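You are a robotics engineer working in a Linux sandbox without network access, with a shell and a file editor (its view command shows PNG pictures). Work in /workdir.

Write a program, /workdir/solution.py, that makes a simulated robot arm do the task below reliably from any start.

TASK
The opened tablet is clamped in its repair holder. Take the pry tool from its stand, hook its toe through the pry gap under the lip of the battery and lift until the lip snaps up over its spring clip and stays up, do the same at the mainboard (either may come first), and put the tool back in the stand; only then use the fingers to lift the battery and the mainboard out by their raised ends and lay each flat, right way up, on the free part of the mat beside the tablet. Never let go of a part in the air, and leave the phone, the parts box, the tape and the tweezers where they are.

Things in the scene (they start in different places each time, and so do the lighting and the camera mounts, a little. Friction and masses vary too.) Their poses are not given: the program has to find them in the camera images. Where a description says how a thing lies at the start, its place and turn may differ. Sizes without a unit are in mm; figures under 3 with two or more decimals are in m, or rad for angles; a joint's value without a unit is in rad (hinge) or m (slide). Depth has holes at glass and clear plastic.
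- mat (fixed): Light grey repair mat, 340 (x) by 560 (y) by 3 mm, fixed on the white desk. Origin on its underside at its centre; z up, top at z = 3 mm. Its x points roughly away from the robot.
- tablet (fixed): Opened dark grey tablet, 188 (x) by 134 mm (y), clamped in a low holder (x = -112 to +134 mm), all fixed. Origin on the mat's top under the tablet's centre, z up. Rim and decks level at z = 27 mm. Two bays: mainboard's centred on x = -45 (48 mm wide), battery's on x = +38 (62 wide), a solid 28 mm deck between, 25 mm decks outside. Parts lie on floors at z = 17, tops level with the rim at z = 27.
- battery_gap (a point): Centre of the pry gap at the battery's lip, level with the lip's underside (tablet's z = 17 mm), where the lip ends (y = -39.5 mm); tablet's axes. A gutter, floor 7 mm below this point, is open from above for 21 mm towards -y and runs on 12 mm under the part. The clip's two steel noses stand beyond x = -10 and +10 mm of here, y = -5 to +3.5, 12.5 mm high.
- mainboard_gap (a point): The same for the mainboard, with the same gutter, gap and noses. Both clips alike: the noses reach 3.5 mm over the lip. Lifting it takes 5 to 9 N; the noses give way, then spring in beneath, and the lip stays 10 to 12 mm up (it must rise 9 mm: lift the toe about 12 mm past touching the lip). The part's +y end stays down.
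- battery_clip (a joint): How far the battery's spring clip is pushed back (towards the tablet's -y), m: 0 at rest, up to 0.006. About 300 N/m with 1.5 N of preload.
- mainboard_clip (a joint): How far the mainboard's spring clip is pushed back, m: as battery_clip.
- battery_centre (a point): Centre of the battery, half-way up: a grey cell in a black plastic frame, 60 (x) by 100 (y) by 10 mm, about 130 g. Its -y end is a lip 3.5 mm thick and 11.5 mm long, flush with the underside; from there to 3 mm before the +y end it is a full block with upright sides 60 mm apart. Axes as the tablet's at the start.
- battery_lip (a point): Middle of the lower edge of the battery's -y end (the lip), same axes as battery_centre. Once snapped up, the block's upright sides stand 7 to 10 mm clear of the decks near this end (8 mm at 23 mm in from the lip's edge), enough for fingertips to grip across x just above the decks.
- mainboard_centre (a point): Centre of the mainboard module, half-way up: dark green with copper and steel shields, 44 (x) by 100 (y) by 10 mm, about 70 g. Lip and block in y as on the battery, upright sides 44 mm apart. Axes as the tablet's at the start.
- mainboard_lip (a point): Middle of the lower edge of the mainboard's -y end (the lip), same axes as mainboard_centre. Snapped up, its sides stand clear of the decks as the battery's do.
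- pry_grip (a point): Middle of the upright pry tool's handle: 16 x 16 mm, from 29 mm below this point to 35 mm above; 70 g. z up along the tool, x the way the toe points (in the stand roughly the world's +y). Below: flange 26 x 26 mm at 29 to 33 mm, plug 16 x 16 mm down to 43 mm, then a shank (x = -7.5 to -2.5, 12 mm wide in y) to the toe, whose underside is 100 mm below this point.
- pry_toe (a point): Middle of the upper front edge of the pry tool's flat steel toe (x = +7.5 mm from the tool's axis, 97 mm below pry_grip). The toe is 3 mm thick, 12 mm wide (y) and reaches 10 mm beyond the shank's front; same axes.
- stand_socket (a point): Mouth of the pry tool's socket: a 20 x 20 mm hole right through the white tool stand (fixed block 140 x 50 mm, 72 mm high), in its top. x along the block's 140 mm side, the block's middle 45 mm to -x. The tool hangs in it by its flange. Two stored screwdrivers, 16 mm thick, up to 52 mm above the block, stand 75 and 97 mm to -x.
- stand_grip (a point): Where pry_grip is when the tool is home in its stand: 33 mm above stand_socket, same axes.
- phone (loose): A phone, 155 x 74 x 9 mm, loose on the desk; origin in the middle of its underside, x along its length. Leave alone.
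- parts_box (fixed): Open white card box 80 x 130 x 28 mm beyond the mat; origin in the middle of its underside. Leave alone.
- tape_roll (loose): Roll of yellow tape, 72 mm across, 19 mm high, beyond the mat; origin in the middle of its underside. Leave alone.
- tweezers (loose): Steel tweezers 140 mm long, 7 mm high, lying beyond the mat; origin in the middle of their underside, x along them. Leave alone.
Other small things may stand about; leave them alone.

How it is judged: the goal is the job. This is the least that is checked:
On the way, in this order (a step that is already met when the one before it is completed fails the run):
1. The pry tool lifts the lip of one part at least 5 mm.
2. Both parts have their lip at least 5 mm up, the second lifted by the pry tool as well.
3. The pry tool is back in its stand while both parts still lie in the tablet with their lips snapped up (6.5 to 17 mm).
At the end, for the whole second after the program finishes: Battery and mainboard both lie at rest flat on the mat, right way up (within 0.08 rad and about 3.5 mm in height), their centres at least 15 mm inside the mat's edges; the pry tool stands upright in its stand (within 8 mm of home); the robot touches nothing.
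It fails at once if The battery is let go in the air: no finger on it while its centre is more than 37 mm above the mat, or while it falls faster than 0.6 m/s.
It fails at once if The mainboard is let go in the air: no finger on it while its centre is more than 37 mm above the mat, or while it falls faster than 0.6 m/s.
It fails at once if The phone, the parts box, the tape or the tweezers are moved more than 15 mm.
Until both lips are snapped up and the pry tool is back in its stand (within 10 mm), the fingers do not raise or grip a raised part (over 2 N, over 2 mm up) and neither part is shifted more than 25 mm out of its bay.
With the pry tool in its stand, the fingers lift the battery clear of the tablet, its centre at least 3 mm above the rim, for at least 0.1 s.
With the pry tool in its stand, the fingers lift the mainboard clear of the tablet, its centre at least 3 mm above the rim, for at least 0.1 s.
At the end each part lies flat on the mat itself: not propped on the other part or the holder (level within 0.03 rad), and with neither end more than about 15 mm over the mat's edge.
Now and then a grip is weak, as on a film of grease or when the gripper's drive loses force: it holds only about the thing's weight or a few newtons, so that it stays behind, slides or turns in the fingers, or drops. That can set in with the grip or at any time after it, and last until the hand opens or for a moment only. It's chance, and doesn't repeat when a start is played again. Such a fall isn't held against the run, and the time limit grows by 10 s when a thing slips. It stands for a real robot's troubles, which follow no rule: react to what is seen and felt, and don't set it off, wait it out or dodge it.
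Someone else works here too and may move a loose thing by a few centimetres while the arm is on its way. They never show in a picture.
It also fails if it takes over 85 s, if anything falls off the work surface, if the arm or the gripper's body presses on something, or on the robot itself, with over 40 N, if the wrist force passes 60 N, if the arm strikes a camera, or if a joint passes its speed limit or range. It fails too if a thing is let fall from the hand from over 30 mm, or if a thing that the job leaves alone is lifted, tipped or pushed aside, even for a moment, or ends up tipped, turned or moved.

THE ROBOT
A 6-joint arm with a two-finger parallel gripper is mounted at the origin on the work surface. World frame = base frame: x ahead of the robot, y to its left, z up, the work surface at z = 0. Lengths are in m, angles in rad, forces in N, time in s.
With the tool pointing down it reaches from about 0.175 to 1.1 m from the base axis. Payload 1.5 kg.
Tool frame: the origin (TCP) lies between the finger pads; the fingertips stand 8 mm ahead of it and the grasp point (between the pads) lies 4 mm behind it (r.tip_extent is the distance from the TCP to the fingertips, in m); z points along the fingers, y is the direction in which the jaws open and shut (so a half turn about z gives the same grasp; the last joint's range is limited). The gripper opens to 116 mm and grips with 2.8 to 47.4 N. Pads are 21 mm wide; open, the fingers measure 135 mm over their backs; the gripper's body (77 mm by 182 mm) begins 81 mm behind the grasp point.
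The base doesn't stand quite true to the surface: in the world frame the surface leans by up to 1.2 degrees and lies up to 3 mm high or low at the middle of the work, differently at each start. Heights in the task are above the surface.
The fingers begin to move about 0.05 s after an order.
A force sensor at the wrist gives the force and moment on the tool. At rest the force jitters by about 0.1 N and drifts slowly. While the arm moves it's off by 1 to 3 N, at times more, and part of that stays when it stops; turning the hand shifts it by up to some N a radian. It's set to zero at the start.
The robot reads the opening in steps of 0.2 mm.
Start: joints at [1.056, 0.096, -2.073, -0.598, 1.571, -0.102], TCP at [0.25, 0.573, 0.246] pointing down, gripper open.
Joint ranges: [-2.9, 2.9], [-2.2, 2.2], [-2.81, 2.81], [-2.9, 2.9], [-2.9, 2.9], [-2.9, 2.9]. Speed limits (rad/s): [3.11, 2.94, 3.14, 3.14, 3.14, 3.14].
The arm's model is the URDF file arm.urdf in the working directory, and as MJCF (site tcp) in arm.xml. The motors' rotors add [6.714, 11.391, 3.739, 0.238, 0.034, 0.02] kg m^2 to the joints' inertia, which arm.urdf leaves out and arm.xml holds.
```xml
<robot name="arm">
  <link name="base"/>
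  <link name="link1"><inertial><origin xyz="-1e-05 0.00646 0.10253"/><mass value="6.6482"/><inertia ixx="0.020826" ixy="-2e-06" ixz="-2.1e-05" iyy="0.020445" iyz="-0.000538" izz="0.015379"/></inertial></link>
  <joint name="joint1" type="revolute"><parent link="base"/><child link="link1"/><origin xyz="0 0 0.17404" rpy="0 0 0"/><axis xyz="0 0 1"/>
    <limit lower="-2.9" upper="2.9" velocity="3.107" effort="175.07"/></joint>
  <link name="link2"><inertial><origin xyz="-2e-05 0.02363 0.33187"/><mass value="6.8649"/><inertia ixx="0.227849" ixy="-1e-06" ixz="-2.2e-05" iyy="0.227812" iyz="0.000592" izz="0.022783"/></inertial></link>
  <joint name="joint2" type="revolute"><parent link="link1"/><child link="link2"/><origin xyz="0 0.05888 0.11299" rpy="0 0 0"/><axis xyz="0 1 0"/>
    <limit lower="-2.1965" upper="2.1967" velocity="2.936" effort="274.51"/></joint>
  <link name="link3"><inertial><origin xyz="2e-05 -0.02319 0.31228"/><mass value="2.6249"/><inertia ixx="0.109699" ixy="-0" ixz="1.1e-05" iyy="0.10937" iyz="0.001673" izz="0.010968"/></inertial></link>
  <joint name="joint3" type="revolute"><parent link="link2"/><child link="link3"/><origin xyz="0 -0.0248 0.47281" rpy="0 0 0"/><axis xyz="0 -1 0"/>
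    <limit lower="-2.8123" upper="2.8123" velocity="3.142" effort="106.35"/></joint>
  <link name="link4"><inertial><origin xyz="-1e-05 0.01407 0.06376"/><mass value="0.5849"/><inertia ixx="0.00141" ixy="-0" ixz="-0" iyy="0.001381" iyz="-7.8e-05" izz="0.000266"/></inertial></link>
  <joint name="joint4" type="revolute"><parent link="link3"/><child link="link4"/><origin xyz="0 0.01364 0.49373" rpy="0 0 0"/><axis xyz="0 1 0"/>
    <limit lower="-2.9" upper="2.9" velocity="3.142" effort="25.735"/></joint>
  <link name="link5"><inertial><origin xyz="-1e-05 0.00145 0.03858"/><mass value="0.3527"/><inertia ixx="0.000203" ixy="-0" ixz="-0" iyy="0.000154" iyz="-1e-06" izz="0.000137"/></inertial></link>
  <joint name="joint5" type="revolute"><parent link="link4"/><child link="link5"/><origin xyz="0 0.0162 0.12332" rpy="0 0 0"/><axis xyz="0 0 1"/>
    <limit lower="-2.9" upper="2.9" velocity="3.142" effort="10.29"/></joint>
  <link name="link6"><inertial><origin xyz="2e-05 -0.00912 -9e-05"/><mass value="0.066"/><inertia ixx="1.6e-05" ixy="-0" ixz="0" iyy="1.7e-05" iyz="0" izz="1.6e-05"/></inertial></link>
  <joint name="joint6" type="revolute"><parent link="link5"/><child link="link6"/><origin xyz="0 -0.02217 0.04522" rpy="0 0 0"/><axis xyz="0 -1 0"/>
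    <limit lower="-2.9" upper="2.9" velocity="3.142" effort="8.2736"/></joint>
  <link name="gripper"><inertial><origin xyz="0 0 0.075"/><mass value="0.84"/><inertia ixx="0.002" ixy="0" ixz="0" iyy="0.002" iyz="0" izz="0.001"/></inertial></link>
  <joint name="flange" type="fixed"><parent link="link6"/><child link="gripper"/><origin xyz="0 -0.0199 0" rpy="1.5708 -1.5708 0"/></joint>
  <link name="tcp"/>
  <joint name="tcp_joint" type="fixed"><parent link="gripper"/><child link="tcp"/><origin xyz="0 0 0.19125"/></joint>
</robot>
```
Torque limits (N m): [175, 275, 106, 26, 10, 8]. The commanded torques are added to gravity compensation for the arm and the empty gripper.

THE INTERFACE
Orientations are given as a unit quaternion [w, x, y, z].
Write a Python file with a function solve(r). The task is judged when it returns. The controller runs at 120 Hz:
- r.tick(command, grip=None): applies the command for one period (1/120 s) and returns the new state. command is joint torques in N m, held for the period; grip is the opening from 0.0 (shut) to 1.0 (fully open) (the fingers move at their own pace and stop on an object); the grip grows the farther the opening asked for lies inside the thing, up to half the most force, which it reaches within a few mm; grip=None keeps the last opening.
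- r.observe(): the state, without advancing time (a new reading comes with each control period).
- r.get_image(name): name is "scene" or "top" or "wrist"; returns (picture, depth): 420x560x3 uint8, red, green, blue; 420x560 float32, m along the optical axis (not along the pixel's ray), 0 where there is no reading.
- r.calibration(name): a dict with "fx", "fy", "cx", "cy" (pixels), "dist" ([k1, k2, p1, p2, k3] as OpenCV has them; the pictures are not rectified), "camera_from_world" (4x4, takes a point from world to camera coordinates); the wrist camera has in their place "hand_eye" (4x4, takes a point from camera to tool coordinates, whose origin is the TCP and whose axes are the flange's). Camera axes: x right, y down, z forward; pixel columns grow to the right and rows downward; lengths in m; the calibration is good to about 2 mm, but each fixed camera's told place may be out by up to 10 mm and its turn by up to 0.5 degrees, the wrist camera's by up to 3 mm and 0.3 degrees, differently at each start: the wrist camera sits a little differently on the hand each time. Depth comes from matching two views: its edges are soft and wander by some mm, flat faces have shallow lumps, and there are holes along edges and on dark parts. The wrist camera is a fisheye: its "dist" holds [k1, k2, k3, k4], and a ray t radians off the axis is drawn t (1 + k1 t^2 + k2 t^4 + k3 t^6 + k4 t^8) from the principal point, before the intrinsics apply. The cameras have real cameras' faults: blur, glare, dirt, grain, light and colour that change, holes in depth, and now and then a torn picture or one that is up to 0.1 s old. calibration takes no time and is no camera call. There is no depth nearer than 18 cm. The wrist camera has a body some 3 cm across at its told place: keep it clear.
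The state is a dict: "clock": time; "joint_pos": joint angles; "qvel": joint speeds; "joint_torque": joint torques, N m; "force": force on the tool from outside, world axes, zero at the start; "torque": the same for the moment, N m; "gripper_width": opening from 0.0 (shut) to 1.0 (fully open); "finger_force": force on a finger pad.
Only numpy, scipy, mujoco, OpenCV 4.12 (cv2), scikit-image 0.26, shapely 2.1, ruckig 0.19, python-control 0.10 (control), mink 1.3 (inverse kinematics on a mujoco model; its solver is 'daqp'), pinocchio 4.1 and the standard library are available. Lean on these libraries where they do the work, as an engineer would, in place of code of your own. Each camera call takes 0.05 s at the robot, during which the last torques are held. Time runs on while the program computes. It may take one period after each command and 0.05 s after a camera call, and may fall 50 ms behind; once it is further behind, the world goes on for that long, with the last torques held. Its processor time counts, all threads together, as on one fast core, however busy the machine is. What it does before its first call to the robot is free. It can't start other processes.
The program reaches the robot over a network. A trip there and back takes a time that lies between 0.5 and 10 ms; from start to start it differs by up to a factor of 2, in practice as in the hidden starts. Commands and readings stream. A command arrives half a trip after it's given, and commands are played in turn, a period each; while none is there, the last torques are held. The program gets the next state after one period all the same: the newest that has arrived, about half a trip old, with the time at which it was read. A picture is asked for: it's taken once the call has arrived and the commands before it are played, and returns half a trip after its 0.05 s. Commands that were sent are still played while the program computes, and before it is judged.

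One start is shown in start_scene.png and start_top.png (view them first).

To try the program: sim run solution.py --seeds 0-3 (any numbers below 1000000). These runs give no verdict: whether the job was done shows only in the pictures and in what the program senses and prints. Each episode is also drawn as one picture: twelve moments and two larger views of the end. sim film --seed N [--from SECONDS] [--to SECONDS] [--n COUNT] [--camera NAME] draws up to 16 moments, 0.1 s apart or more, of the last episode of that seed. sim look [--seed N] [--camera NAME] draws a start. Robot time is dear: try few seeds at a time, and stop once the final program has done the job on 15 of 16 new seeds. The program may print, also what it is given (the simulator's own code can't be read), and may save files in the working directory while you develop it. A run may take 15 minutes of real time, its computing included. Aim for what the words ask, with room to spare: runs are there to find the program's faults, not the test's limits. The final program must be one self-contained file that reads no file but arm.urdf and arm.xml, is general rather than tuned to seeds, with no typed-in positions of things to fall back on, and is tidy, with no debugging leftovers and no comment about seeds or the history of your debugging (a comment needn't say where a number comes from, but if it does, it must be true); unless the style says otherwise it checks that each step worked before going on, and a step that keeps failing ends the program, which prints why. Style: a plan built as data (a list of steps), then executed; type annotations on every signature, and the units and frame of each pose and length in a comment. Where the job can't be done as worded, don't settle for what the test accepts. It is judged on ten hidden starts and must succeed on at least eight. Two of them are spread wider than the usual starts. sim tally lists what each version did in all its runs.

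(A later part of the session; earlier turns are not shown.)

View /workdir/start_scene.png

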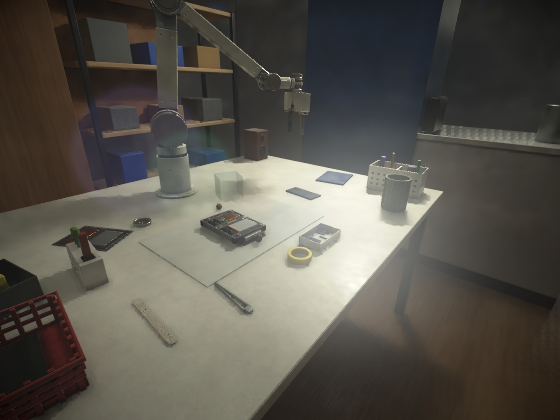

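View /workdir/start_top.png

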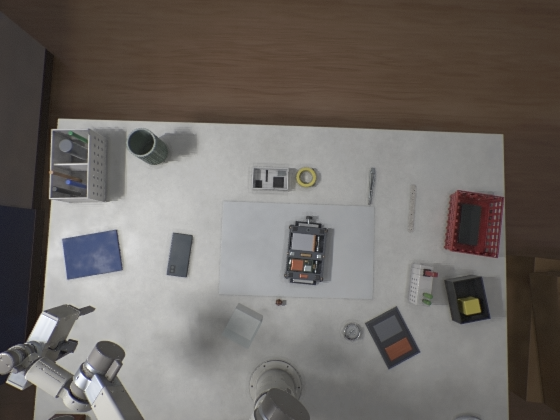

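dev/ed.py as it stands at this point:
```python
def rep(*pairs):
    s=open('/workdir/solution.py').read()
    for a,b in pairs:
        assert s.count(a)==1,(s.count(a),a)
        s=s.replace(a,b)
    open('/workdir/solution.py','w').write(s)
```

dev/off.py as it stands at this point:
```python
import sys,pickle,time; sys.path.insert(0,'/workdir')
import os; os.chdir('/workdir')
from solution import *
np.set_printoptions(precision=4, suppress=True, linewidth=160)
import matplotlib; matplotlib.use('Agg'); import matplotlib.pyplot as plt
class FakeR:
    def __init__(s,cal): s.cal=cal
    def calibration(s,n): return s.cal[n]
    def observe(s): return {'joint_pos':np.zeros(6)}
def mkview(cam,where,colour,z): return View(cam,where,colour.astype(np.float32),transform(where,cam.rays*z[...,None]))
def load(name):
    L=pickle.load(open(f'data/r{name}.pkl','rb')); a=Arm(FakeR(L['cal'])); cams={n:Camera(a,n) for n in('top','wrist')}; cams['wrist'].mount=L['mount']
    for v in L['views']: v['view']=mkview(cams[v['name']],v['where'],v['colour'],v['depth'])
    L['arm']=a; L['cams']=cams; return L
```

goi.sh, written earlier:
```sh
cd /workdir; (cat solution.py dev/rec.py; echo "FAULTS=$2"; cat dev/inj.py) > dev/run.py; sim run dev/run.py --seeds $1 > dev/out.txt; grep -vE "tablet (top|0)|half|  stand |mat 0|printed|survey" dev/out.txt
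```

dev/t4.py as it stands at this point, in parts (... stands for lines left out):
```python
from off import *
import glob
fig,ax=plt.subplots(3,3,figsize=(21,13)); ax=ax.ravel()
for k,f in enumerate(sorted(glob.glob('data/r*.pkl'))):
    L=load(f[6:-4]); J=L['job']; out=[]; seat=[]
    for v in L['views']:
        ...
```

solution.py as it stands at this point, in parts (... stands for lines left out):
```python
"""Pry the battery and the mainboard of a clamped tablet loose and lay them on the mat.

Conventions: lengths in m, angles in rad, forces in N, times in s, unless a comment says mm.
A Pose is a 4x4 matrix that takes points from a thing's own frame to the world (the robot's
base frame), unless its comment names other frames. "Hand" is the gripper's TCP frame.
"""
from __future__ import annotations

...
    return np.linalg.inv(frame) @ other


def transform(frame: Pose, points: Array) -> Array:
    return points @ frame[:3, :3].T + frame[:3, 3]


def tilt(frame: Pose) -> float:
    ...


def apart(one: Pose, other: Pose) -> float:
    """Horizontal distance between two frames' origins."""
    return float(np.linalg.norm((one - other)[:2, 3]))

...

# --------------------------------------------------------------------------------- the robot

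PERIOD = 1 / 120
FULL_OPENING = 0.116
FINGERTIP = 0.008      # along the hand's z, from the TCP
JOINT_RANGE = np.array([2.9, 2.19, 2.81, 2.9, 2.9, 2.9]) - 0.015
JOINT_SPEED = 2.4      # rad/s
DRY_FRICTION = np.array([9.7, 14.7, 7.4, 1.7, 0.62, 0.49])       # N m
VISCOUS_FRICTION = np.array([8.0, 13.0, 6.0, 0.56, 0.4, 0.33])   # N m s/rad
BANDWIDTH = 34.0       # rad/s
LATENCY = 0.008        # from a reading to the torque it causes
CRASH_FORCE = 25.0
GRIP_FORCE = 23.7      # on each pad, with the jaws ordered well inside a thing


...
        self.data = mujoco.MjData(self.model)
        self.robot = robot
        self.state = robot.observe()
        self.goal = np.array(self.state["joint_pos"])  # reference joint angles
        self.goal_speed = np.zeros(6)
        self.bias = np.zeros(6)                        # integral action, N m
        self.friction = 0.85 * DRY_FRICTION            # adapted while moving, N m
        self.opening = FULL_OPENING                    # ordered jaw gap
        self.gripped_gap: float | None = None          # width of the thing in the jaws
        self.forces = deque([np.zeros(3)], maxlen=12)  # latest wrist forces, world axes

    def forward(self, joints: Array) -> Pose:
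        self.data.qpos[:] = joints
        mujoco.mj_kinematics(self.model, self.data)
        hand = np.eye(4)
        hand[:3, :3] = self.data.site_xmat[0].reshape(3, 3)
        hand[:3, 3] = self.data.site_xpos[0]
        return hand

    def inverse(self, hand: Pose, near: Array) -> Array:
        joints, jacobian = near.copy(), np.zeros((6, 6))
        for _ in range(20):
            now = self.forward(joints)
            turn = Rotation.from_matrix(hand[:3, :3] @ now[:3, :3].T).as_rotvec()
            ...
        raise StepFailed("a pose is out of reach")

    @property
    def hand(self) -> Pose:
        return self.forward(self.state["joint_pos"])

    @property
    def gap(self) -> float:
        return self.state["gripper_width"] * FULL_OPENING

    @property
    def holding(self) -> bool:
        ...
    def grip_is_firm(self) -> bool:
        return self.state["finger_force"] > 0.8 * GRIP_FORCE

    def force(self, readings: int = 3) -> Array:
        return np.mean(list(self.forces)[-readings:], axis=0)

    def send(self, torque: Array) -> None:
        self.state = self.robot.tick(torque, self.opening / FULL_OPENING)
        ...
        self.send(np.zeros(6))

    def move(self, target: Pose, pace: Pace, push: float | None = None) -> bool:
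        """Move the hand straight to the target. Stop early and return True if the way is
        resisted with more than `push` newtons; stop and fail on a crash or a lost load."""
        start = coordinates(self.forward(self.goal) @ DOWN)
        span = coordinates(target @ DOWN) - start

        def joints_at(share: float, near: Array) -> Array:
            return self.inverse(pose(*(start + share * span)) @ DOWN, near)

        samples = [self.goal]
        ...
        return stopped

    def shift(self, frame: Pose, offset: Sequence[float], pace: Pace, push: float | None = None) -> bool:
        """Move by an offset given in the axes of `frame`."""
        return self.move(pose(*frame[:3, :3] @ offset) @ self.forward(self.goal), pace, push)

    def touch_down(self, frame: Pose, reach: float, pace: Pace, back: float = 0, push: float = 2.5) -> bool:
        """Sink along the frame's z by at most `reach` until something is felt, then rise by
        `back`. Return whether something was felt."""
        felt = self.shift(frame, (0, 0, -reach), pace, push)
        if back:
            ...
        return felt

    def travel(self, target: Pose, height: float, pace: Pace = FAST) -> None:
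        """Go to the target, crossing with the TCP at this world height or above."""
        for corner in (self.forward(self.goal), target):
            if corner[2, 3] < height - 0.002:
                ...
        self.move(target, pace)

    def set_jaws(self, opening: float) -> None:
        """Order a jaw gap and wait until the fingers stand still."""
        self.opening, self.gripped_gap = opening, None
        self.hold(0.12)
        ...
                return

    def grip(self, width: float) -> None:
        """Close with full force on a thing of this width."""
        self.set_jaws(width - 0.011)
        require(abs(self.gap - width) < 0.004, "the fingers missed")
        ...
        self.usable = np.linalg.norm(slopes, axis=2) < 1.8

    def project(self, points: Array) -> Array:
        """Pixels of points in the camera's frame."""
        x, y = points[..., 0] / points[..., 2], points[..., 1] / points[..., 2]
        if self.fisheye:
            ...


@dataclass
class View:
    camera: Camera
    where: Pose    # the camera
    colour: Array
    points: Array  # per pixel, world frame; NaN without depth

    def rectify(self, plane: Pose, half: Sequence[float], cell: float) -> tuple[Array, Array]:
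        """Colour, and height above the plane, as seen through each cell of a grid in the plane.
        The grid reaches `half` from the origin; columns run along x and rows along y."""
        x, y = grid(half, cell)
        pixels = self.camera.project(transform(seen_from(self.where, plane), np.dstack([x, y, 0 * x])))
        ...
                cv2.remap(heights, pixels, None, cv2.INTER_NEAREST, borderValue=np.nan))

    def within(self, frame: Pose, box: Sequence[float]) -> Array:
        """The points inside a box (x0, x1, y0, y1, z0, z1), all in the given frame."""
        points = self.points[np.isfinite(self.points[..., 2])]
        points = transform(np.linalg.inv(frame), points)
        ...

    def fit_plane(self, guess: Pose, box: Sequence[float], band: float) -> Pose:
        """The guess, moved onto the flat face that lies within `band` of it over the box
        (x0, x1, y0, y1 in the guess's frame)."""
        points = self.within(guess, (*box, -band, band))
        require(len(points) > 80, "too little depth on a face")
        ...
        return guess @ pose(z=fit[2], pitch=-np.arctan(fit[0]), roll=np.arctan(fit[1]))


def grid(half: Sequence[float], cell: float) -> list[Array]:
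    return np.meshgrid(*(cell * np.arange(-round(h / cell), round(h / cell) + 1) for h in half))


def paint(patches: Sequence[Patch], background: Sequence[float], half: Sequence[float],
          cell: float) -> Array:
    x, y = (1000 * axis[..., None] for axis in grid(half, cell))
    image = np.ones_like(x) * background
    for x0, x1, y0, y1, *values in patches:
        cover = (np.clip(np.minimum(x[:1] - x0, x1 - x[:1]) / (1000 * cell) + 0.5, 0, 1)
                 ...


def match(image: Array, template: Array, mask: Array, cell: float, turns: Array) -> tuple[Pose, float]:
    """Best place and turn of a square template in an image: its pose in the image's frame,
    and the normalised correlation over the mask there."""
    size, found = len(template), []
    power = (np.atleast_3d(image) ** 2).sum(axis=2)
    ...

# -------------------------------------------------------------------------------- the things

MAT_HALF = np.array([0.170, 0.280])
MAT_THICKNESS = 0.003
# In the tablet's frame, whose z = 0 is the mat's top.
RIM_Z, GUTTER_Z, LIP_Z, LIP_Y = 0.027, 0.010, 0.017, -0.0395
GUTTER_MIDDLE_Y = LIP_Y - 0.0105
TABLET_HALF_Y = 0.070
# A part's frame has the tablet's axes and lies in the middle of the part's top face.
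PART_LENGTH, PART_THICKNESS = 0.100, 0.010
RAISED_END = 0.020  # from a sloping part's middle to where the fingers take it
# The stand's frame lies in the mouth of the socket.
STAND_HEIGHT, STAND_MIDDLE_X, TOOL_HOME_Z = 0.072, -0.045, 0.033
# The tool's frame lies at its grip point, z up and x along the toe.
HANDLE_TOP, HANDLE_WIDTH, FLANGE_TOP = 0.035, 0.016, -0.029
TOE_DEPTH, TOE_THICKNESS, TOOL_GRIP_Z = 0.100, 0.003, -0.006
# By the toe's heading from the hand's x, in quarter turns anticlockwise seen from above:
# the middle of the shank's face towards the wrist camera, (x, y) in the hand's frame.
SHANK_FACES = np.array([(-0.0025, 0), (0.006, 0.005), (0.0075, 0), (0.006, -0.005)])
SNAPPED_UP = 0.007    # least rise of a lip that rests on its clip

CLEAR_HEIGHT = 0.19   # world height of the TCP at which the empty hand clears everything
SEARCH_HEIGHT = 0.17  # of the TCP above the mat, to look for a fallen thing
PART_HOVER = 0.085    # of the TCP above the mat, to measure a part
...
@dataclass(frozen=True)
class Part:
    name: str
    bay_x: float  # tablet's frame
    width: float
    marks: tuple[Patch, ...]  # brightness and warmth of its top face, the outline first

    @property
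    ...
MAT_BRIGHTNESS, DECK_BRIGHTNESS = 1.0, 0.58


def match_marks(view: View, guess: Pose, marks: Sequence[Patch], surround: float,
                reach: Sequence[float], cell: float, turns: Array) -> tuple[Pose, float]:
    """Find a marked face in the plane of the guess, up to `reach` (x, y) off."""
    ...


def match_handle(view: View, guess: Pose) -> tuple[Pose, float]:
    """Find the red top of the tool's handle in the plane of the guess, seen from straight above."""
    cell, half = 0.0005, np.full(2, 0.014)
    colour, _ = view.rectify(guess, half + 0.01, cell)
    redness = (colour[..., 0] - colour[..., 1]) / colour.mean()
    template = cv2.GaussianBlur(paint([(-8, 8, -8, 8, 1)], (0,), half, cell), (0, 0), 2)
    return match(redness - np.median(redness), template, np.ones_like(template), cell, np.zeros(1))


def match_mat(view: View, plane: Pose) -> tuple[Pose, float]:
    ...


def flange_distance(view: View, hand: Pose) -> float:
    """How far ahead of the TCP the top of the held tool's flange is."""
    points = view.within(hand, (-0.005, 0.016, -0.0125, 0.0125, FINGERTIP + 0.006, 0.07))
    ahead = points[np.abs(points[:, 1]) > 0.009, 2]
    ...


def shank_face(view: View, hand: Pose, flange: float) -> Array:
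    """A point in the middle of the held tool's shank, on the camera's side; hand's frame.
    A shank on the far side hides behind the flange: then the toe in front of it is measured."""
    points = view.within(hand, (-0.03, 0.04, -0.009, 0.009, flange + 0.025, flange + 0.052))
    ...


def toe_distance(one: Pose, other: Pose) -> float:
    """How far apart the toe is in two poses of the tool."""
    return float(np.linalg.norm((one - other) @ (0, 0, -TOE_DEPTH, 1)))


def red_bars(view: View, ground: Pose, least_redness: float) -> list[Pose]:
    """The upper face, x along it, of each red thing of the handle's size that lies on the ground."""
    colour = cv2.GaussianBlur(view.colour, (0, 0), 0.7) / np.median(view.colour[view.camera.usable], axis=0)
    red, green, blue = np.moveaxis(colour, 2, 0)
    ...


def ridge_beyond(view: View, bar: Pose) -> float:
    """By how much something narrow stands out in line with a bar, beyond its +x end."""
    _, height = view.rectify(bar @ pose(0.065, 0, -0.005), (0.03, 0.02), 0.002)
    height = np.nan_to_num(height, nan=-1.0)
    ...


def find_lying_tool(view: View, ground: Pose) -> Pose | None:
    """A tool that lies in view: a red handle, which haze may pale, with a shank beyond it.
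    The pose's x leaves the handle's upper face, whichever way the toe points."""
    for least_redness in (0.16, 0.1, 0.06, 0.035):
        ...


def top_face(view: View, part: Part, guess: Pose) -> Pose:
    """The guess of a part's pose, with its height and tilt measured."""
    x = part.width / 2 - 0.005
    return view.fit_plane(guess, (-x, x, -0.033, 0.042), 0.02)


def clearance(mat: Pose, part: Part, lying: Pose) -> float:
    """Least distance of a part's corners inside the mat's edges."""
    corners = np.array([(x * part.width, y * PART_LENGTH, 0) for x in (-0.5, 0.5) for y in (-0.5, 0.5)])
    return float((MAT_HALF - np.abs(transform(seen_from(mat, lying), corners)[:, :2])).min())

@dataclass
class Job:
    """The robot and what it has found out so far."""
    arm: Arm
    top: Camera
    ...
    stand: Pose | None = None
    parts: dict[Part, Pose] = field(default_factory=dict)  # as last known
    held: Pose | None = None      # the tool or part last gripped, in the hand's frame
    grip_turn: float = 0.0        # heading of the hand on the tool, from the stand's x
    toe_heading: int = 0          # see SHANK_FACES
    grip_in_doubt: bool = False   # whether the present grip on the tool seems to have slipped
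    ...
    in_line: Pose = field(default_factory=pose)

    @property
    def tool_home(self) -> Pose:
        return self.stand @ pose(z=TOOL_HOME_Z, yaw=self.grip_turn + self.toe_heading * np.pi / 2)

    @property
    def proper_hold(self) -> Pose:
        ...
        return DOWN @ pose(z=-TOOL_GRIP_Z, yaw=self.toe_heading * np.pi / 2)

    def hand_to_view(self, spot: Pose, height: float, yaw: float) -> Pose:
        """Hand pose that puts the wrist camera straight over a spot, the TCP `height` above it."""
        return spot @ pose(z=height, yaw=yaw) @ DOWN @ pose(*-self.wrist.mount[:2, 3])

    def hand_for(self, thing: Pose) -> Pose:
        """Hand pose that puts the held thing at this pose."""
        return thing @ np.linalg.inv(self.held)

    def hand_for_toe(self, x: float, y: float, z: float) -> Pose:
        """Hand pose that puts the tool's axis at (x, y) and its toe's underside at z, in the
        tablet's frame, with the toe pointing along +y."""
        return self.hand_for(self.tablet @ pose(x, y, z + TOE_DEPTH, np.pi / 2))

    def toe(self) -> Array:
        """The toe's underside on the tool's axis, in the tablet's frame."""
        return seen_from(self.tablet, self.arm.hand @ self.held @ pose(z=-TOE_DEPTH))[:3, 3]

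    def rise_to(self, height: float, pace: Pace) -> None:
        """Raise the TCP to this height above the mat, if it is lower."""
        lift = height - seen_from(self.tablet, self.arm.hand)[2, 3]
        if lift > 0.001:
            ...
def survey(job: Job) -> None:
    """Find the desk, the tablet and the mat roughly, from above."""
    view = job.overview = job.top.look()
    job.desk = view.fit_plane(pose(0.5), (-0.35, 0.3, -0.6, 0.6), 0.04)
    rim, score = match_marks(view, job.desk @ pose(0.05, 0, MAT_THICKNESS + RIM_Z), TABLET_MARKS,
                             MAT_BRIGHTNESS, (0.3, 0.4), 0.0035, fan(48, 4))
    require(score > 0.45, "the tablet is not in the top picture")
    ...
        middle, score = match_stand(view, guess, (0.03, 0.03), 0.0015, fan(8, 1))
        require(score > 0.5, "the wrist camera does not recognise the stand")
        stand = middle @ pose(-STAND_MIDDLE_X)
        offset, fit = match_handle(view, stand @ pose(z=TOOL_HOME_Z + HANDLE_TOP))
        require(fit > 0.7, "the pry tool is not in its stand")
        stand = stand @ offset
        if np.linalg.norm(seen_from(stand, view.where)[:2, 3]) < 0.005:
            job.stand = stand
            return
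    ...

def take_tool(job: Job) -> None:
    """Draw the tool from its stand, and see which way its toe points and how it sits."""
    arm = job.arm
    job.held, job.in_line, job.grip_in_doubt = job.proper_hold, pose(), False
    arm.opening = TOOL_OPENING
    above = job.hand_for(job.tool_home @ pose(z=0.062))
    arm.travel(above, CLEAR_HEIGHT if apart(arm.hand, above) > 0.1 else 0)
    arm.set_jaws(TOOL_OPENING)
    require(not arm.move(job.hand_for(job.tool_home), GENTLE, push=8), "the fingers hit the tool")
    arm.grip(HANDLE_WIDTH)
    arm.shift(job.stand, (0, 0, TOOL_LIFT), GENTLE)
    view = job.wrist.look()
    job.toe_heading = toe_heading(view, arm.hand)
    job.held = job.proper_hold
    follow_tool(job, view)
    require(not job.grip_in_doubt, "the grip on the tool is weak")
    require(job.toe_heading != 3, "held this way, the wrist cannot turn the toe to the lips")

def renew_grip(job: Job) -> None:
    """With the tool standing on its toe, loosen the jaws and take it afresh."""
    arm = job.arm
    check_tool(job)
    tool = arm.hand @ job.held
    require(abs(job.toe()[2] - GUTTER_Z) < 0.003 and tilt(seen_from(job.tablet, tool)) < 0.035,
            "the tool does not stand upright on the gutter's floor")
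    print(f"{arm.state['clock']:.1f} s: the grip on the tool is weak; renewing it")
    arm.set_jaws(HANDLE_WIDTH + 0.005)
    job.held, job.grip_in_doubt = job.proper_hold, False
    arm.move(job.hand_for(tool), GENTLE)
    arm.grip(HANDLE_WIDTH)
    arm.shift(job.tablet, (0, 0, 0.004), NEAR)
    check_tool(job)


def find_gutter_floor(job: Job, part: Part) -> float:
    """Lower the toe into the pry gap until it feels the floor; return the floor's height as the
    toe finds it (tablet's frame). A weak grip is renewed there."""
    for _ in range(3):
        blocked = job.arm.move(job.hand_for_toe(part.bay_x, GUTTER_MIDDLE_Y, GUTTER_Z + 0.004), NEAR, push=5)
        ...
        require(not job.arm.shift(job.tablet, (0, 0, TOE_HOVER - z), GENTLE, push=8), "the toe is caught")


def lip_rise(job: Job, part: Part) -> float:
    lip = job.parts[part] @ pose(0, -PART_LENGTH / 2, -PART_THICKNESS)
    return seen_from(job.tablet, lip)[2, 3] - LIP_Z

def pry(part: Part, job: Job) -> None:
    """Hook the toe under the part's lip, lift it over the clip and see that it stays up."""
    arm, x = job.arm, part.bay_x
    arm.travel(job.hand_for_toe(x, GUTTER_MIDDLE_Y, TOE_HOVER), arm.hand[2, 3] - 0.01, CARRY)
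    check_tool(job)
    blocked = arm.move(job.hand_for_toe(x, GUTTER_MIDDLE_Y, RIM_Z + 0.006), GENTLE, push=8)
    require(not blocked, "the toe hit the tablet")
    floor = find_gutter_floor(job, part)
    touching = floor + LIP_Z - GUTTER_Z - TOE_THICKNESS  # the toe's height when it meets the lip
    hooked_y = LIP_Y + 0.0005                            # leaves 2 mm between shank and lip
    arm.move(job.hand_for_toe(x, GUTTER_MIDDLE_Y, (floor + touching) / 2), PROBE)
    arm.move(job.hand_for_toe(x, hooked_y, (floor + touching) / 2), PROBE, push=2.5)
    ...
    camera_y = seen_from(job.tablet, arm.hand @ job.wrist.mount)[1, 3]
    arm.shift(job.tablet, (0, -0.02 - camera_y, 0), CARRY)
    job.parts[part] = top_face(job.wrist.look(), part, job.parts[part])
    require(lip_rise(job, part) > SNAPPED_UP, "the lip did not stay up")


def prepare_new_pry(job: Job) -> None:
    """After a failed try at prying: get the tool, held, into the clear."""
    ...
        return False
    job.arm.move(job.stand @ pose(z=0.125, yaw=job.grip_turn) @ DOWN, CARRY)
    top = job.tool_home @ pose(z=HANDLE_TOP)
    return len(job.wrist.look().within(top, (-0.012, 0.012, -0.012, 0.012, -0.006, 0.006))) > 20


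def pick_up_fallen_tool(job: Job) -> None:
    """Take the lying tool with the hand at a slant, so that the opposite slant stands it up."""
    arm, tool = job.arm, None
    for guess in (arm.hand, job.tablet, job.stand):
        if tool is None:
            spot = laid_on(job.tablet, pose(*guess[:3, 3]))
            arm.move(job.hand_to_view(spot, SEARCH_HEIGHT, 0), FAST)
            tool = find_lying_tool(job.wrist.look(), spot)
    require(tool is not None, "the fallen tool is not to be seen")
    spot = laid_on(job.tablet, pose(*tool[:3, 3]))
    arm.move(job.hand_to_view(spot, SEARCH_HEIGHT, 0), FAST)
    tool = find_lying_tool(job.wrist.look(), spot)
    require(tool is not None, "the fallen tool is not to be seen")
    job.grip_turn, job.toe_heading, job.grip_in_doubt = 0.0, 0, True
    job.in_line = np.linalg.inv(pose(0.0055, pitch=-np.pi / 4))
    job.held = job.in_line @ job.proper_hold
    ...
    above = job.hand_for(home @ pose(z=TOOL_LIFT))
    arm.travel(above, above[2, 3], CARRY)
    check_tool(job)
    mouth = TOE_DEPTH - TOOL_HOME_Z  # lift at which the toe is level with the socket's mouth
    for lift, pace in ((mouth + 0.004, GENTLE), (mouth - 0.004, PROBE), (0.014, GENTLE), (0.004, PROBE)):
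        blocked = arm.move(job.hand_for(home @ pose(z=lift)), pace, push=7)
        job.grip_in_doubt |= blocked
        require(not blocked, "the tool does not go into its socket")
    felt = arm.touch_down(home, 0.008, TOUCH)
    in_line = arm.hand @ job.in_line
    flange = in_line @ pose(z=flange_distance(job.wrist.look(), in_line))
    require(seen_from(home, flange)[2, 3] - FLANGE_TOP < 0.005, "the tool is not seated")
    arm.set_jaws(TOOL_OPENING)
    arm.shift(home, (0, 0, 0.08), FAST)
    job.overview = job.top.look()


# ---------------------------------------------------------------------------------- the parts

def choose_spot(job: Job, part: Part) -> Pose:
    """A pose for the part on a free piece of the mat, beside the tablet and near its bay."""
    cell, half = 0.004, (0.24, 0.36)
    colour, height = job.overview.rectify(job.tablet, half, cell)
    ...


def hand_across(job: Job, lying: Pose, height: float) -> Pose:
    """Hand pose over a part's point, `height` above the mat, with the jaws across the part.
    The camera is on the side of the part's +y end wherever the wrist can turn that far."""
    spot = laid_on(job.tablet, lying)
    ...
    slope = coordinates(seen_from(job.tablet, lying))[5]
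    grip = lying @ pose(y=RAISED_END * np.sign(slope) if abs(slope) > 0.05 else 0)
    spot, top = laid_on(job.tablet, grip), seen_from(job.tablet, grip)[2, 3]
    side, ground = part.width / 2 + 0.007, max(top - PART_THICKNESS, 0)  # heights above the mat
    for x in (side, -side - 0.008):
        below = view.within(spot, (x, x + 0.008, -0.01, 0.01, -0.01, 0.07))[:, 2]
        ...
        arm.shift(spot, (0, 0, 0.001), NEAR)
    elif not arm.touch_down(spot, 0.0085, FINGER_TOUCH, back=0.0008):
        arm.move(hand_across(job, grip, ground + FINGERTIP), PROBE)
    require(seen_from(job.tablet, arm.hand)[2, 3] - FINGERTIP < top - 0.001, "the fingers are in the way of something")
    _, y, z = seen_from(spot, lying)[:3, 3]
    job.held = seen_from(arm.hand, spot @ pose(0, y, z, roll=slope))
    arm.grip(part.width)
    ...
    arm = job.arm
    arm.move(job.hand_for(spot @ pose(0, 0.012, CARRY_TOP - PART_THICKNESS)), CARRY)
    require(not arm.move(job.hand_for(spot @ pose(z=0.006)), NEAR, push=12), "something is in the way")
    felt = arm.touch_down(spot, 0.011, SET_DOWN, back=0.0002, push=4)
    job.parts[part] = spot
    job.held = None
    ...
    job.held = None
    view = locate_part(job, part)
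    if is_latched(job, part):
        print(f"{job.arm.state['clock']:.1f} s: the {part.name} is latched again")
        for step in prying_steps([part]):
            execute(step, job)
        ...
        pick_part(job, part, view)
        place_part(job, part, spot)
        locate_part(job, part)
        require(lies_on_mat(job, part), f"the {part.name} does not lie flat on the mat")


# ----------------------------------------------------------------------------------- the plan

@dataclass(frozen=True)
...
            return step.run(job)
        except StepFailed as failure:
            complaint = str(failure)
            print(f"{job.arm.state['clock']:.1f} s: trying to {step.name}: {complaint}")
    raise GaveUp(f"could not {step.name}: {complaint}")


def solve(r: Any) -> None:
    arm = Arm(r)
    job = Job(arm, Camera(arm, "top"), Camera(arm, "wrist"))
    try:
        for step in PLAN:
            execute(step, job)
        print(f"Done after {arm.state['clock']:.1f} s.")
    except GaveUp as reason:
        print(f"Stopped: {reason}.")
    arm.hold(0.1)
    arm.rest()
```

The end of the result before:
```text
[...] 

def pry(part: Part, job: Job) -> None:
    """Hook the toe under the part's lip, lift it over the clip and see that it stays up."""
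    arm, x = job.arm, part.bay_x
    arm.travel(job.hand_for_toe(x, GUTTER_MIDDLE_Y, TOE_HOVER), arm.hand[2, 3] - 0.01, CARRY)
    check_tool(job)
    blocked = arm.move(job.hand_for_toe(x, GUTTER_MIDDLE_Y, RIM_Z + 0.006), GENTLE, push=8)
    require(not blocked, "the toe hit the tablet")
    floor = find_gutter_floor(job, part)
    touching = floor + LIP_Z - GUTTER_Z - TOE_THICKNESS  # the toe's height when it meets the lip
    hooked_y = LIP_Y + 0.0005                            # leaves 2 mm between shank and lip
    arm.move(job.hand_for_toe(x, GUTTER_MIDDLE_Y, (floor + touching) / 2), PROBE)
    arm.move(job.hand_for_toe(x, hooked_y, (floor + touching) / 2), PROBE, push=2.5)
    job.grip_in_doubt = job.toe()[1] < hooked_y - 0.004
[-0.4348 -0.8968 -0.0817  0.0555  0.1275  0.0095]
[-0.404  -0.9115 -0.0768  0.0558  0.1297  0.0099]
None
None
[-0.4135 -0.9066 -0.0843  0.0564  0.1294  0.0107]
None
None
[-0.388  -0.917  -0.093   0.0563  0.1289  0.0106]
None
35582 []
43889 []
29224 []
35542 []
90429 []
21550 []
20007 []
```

```bash
cd /workdir/dev; python - <<'E'
from ed import rep
rep(
('''Conventions: lengths in m, angles in rad, forces in N, times in s, unless a comment says mm.
A Pose is a 4x4 matrix that takes points from a thing's own frame to the world (the robot's
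base frame), unless its comment names other frames. "Hand" is the gripper's TCP frame.
''','''The top camera finds things roughly, the wrist camera measures them, and touch settles the last
millimetres in height. PLAN, at the end of the file, lists the steps; each checks its result.

Units: lengths in m, angles in rad, forces in N and times in s, unless a comment says otherwise.
Frames: a Pose is a 4x4 matrix that takes points from a thing's own frame to the world (the
robot's base frame), unless its comment names another parent. "Hand" is the gripper's TCP frame.
'''),
('''def transform(frame: Pose, points: Array) -> Array:
''','''def transform(frame: Pose, points: Array) -> Array:
    """Points (m) given in a frame, in that frame's parent."""
'''),
('"""Horizontal distance between','"""Horizontal distance (m) between'),
('''PERIOD = 1 / 120
FULL_OPENING = 0.116
FINGERTIP = 0.008      # along the hand's z, from the TCP
JOINT_RANGE = np.array([2.9, 2.19, 2.81, 2.9, 2.9, 2.9]) - 0.015
''','''PERIOD = 1 / 120       # s
FULL_OPENING = 0.116   # m, between the pads
FINGERTIP = 0.008      # m, from the TCP along the hand's z
JOINT_RANGE = np.array([2.9, 2.19, 2.81, 2.9, 2.9, 2.9]) - 0.015  # rad, either way
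'''),
('''0.62, 0.49])       # N m''','''0.62, 0.49])        # N m'''),('''0.4, 0.33])   # N m s''','''0.4, 0.33])    # N m s'''),
('''LATENCY = 0.008        # from a reading to the torque it causes
CRASH_FORCE = 25.0
GRIP_FORCE = 23.7      # on each''','''LATENCY = 0.008        # s, from a reading to the torque it causes
CRASH_FORCE = 25.0     # N, at the wrist
GRIP_FORCE = 23.7      # N, on each'''),
("# reference joint angles","# reference joint angles, rad"),("# ordered jaw gap","# ordered jaw gap, m"),("# width of the thing in the jaws","# width of the thing in the jaws, m"),("# latest wrist forces, world axes","# latest wrist forces, N, world axes"),
('''    def forward(self, joints: Array) -> Pose:
''','''    def forward(self, joints: Array) -> Pose:
        """The hand (world) at these joint angles."""
'''),
('''near: Array) -> Array:
        joints, jacobian''','''near: Array) -> Array:
        """The joint angles next to `near` that give this hand pose (world)."""
        joints, jacobian'''),
('''    def hand(self) -> Pose:
''','''    def hand(self) -> Pose:
        """The hand as measured (world)."""
'''),
('''    def gap(self) -> float:
''','''    def gap(self) -> float:
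        """Measured distance between the pads (m)."""
'''),
('''readings: int = 3) -> Array:
''','''readings: int = 3) -> Array:
        """Mean of the latest wrist forces (N, world axes)."""
'''),
("Move the hand straight to the target. Stop early and return True if the way is\n","Move the hand straight to the target (world). Stop early and return True if the way is\n"),
("Move by an offset given","Move by an offset (m) given"),
("by at most `reach` until something is felt, then rise by\n        `back`.","by at most `reach` (m) until something is felt, then rise by\n        `back` (m)."),
("at this world height or above","at this world height (m) or above"),("Order a jaw gap and","Order a jaw gap (m) and"),("on a thing of this width.","on a thing of this width (m)."),
("Pixels of points in the","Pixels of points (m) in the"),
('''class View:
    camera: Camera
    where: Pose    # the camera
    colour: Array
    points: Array  # per pixel, world frame''','''class View:
    """One picture with its depth."""
    camera: Camera
    where: Pose    # the camera, world
    colour: Array  # red, green, blue
    points: Array  # per pixel, m, world'''),
("and height above the plane","and height (m) above the plane"),("The grid reaches `half` from","The grid reaches `half` (m) from"),("z0, z1), all in the","z0, z1), all in m in the"),("y1 in the guess's frame)","y1; m, the guess's frame)"),
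('''-> list[Array]:
''','''-> list[Array]:
    """x and y (m) of square cells of this size, out to `half` either side of the origin."""
'''),
('''          cell: float) -> Array:
''','''          cell: float) -> Array:
    """An image of the patches, later ones on top, on the cells of grid()."""
'''),
("its pose in the image's frame,\n    and","its pose (m) from the image's\n    middle, and"),
('''MAT_HALF = np.array([0.170, 0.280])
MAT_THICKNESS = 0.003
# In the tablet's frame,''','''MAT_HALF = np.array([0.170, 0.280])  # m, along the mat's x and y
MAT_THICKNESS = 0.003                # m
# m, in the tablet's frame,'''),
("# A part's frame has the tablet's axes and lies in the middle of the part's top face.","# m, in a part's frame, which lies in the middle of its top face, with the lip towards -y."),
("# The stand's frame lies in","# m, in the stand's frame, which lies in"),("# The tool's frame lies at","# m, in the tool's frame, which lies at"),("(x, y) in the hand's frame.\nSHANK","(x, y) in m in the hand's frame.\nSHANK"),
("SNAPPED_UP = 0.007    # least","SNAPPED_UP = 0.007  # m, least"),
('''CLEAR_HEIGHT = 0.19 ''','''# Working distances, m.
CLEAR_HEIGHT = 0.19 '''),
('''    bay_x: float  # tablet's frame
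    width: float
''','''    bay_x: float              # m, tablet's frame
    width: float              # m, along its x
'''),
('''def match_marks(view''','''# The match_ functions take and return poses in the world; `reach` and `cell` are in m.

def match_marks(view'''),
('''Find the red top of the tool's handle in the plane of the guess, seen from straight above."""''','''Find the red top of the tool's handle in the plane of the guess, seen from straight above."""'''),
('''    return match(redness - np.median(redness), template, np.ones_like(template), cell, np.zeros(1))
''','''    offset, score = match(redness - np.median(redness), template, np.ones_like(template), cell, np.zeros(1))
    return guess @ offset, score
'''),
('''        offset, fit = match_handle(view, stand @ pose(z=TOOL_HOME_Z + HANDLE_TOP))
        require(fit > 0.7, "the pry tool is not in its stand")
        stand = stand @ offset
''','''        handle, score = match_handle(view, stand @ pose(z=TOOL_HOME_Z + HANDLE_TOP))
        require(score > 0.7, "the pry tool is not in its stand")
        stand = handle @ pose(z=-TOOL_HOME_Z - HANDLE_TOP)
'''),
("How far ahead of the TCP the top of the held tool's flange is.","How far (m) ahead of the TCP, along the hand's z, the top of the held tool's flange is."),
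("on the camera's side; hand's frame.","on the camera's side (m, hand's frame)."),("How far apart the toe","How far apart (m) the toe"),
("The upper face, x along it, of each red thing of the handle's size that lies on the ground.","The upper face (world, x along it) of each red thing of the handle's size on the ground."),
("By how much something","By how much (m) something"),("A tool that lies in view: a","A tool (world) that lies in view: a"),("a part's pose, with its","a part's pose (world), with its"),("Least distance of","Least distance (m) of"),
('"""The robot and what it has found out so far."""','"""The robot and what it has found out so far. Poses are in the world unless noted."""'),
("# heading of the hand on the tool,","# rad, heading of the hand on the tool,"),
("    @property\n    def tool_home(self) -> Pose:\n","    def report(self, news: str) -> None:\n        print(f\"{self.arm.state['clock']:5.1f} s: {news}\")\n\n    @property\n    def tool_home(self) -> Pose:\n        \"\"\"The tool hanging in its stand (world).\"\"\"\n"),
("Hand pose that puts the wrist camera straight over a spot, the TCP `height` above it.","The hand (world) with its camera straight over a spot and its TCP `height` (m) above it."),
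("Hand pose that puts the held thing at this pose.","The hand (world) that puts the held thing at this pose (world)."),
("Hand pose that puts the tool's axis at (x, y) and its toe's underside at z, in the\n        tablet's frame, with","The hand (world) that puts the tool's axis at (x, y) and its toe's underside at z\n        (m, tablet's frame), with"),
("on the tool's axis, in the tablet's frame.","on the tool's axis (m, tablet's frame)."),("to this height above the mat","to this height (m) above the mat"),
('''    job.desk = view.fit_plane(pose(0.5), (-0.35, 0.3, -0.6, 0.6), 0.04)
''','''    job.desk = view.fit_plane(pose(0.5), (-0.35, 0.3, -0.6, 0.6), 0.04)  # the area within reach
'''),
('''    print(f"{arm.state['clock']:.1f} s: the grip on the tool is weak; renewing it")''','''    job.report("the grip on the tool is weak; renewing it")'''),
("toe finds it (tablet's frame)","toe finds it (m, tablet's frame)"),
('''part: Part) -> float:
    lip =''','''part: Part) -> float:
    """Height (m) of the part's lip above where it lies when latched."""
    lip ='''),
('''    arm.travel(job.hand_for_toe(x, GUTTER_MIDDLE_Y, TOE_HOVER), arm.hand[2, 3] - 0.01, CARRY)
''','''    arm.move(job.hand_for_toe(x, GUTTER_MIDDLE_Y, max(job.toe()[2], TOE_HOVER)), CARRY)
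'''),
("# the toe's height when it meets the lip","# m, the toe's height as it meets the lip"),("# leaves 2 mm between","# m, leaves 2 mm between"),
('''"the lip did not stay up")
''','''"the lip did not stay up")
    job.report(f"the {part.name}'s lip stays {1000 * lip_rise(job, part):.1f} mm up")
'''),
("(-0.012, 0.012, -0.012, 0.012, -0.006, 0.006)","(-0.012, 0.012, -0.012, 0.012, -0.006, 0.016)"),
('''    arm, tool = job.arm, None
    for guess in (arm.hand, job.tablet, job.stand):
        if tool is None:
            spot = laid_on(job.tablet, pose(*guess[:3, 3]))
            arm.move(job.hand_to_view(spot, SEARCH_HEIGHT, 0), FAST)
            tool = find_lying_tool(job.wrist.look(), spot)
    require(tool is not None, "the fallen tool is not to be seen")
    spot = laid_on(job.tablet, pose(*tool[:3, 3]))
    arm.move(job.hand_to_view(spot, SEARCH_HEIGHT, 0), FAST)
    tool = find_lying_tool(job.wrist.look(), spot)
    require(tool is not None, "the fallen tool is not to be seen")
''','''    arm = job.arm

    def search_over(place: Pose) -> Pose | None:
        spot = laid_on(job.tablet, pose(*place[:3, 3]))
        arm.move(job.hand_to_view(spot, SEARCH_HEIGHT, 0), FAST)
        return find_lying_tool(job.wrist.look(), spot)

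    sightings = map(search_over, (arm.hand, job.tablet, job.stand))
    rough = next((tool for tool in sightings if tool is not None), None)
    require(rough is not None, "the fallen tool is not to be seen")
    closer = search_over(rough)
    tool = rough if closer is None else closer
'''),
("    felt = arm.touch_down(home, 0.008, TOUCH)","    arm.touch_down(home, 0.008, TOUCH)"),("    felt = arm.touch_down(spot, 0.011","    arm.touch_down(spot, 0.011"),
("# lift at which the toe is level","# m, lift at which the toe is level"),
('''    arm.shift(home, (0, 0, 0.08), FAST)
''','''    arm.shift(home, (0, 0, 0.08), FAST)
    job.report("the pry tool is in its stand")
'''),
("A pose for the part on","A pose (world) for the part on"),
("Hand pose over a part's point, `height` above the mat,","The hand (world) over a part's point, `height` (m) above the mat,"),
("# heights above the mat","# m, part's x and above the mat"),
('''    require(seen_from(job.tablet, arm.hand)[2, 3] - FINGERTIP < top - 0.001, "the fingers are in the way of something")
''','''    fingertips = seen_from(job.tablet, arm.hand)[2, 3] - FINGERTIP
    require(fingertips < top - 0.001, f"the fingers do not get down beside the {part.name}")
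'''),
('''print(f"{job.arm.state['clock']:.1f} s: the {part.name} is latched again")''','''job.report(f"the {part.name} is latched again")'''),
('''does not lie flat on the mat")
''','''does not lie flat on the mat")
    margin = clearance(job.mat, part, job.parts[part])
    job.report(f"the {part.name} lies flat, {1000 * margin:.0f} mm inside the mat's edges")
'''),
('''print(f"{job.arm.state['clock']:.1f} s: trying to {step.name}: {complaint}")''','''job.report(f"trying to {step.name}: {complaint}")'''),
('''print(f"Done after {arm.state['clock']:.1f} s.")''','''job.report("done")'''),('''print(f"Stopped: {reason}.")''','''job.report(f"stopped: {reason}")'''),
('''def solve(r: Any) -> None:
''','''def solve(r: Any) -> None:
    """Carry out the plan on the robot `r`; say why if it has to stop."""
'''),
)
E
cd ..; awk 'length>110' solution.py; wc -l solution.py; cat > dev/t7.py <<'E'
from off import *
import glob
for f in sorted(glob.glob('data/r*.pkl')):
    L=load(f[6:-4]); v=L['views'][0]['view']; pl=L['job']['desk']@pose(z=.072); r,s=match_stand(v,pl,(.3,.68),.005,fan(54,6))
    k=np.linalg.norm(v.points[...,:2]-r[:2,3],axis=2)<.11; v.points[k,2]=0; r2,s2=match_stand(v,pl,(.3,.68),.005,fan(54,6)); print(round(s,2),round(s2,2),r2[:2,3])
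E
python dev/t7.py; bash dev/goi.sh 6,8 "{'10506':[(16,1.95,0,.25)],'29224':[(16,3.0,0,.07),(16,18.5,0,.25)]}"
```

```text
    Step("confirm that the battery still lies on the mat", partial(lay_out, BATTERY), partial(let_go, BATTERY)),
1188 solution.py
0.93 0.69 [0.7057 0.6606]
0.88 0.67 [0.718  0.6591]
0.94 0.66 [0.7088 0.6637]
0.9 0.71 [0.7141 0.6568]
0.93 0.67 [0.705  0.6608]
0.93 0.67 [0.7018 0.6733]
0.93 0.64 [0.7126 0.6634]
0.93 0.69 [0.7175 0.6612]
0.95 0.66 [0.7094 0.6574]
seed 6: ran (60.81 s, 1.01 s of it while the program computed)
  peaks (forces smoothed over 0.04 s; joint_speed as a share of its limit): {'wrist_N': 5.92, 'joint_speed': 0.76}
    INJECT 12.7417 (16, 1.95, 0, 0.25)
    INJECT end 12.9917 0.0
     13.3 s: trying to pry the battery up: it has slipped out of the fingers
     28.7 s: the pry tool is in its stand
     41.5 s: the battery's lip stays 11.3 mm up
     44.4 s: trying to pry the mainboard up: the tool does not stand upright on the gutter's floor
     48.1 s: the grip on the tool is weak; renewing it
     51.2 s: trying to pry the mainboard up: the tool does not stand upright on the gutter's floor
     55.3 s: trying to pry the mainboard up: the tool does not stand upright on the gutter's floor
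       near guard shift 55.9833 7.1 8
     59.4 s: trying to pry the mainboard up: the tool does not stand upright on the gutter's floor
     59.4 s: stopped: could not pry the mainboard up: the tool does not stand upright on the gutter's floor
    LOG 10506 [ 9.4886 14.1323  7.3886  1.6981  0.5679  0.4842]
seed 8: ran (59.87 s, 1.5 s of it while the program computed)
  peaks (forces smoothed over 0.04 s; joint_speed as a share of its limit): {'wrist_N': 10.75, 'joint_speed': 0.76}
    INJECT 13.4 (16, 3.0, 0, 0.07)
    INJECT end 13.4667 0.0
     16.2 s: the grip on the tool is weak; renewing it
     23.5 s: the battery's lip stays 10.9 mm up
     31.2 s: the mainboard's lip stays 11.0 mm up
    INJECT 35.6167 (16, 18.5, 0, 0.25)
    INJECT end 35.8667 0.0
     37.4 s: the pry tool is in its stand
     48.3 s: the battery lies flat, 61 mm inside the mat's edges
     57.4 s: the mainboard lies flat, 61 mm inside the mat's edges
     58.4 s: the battery lies flat, 61 mm inside the mat's edges
     58.4 s: done
    LOG 29224 [ 9.4325 12.6204  7.0089  1.693   0.5946  0.4814]
seed 6 drawn, picture: /workdir/pics/film_32_6.png
seed 8 drawn, picture: /workdir/pics/film_32_8.png
2 run
```

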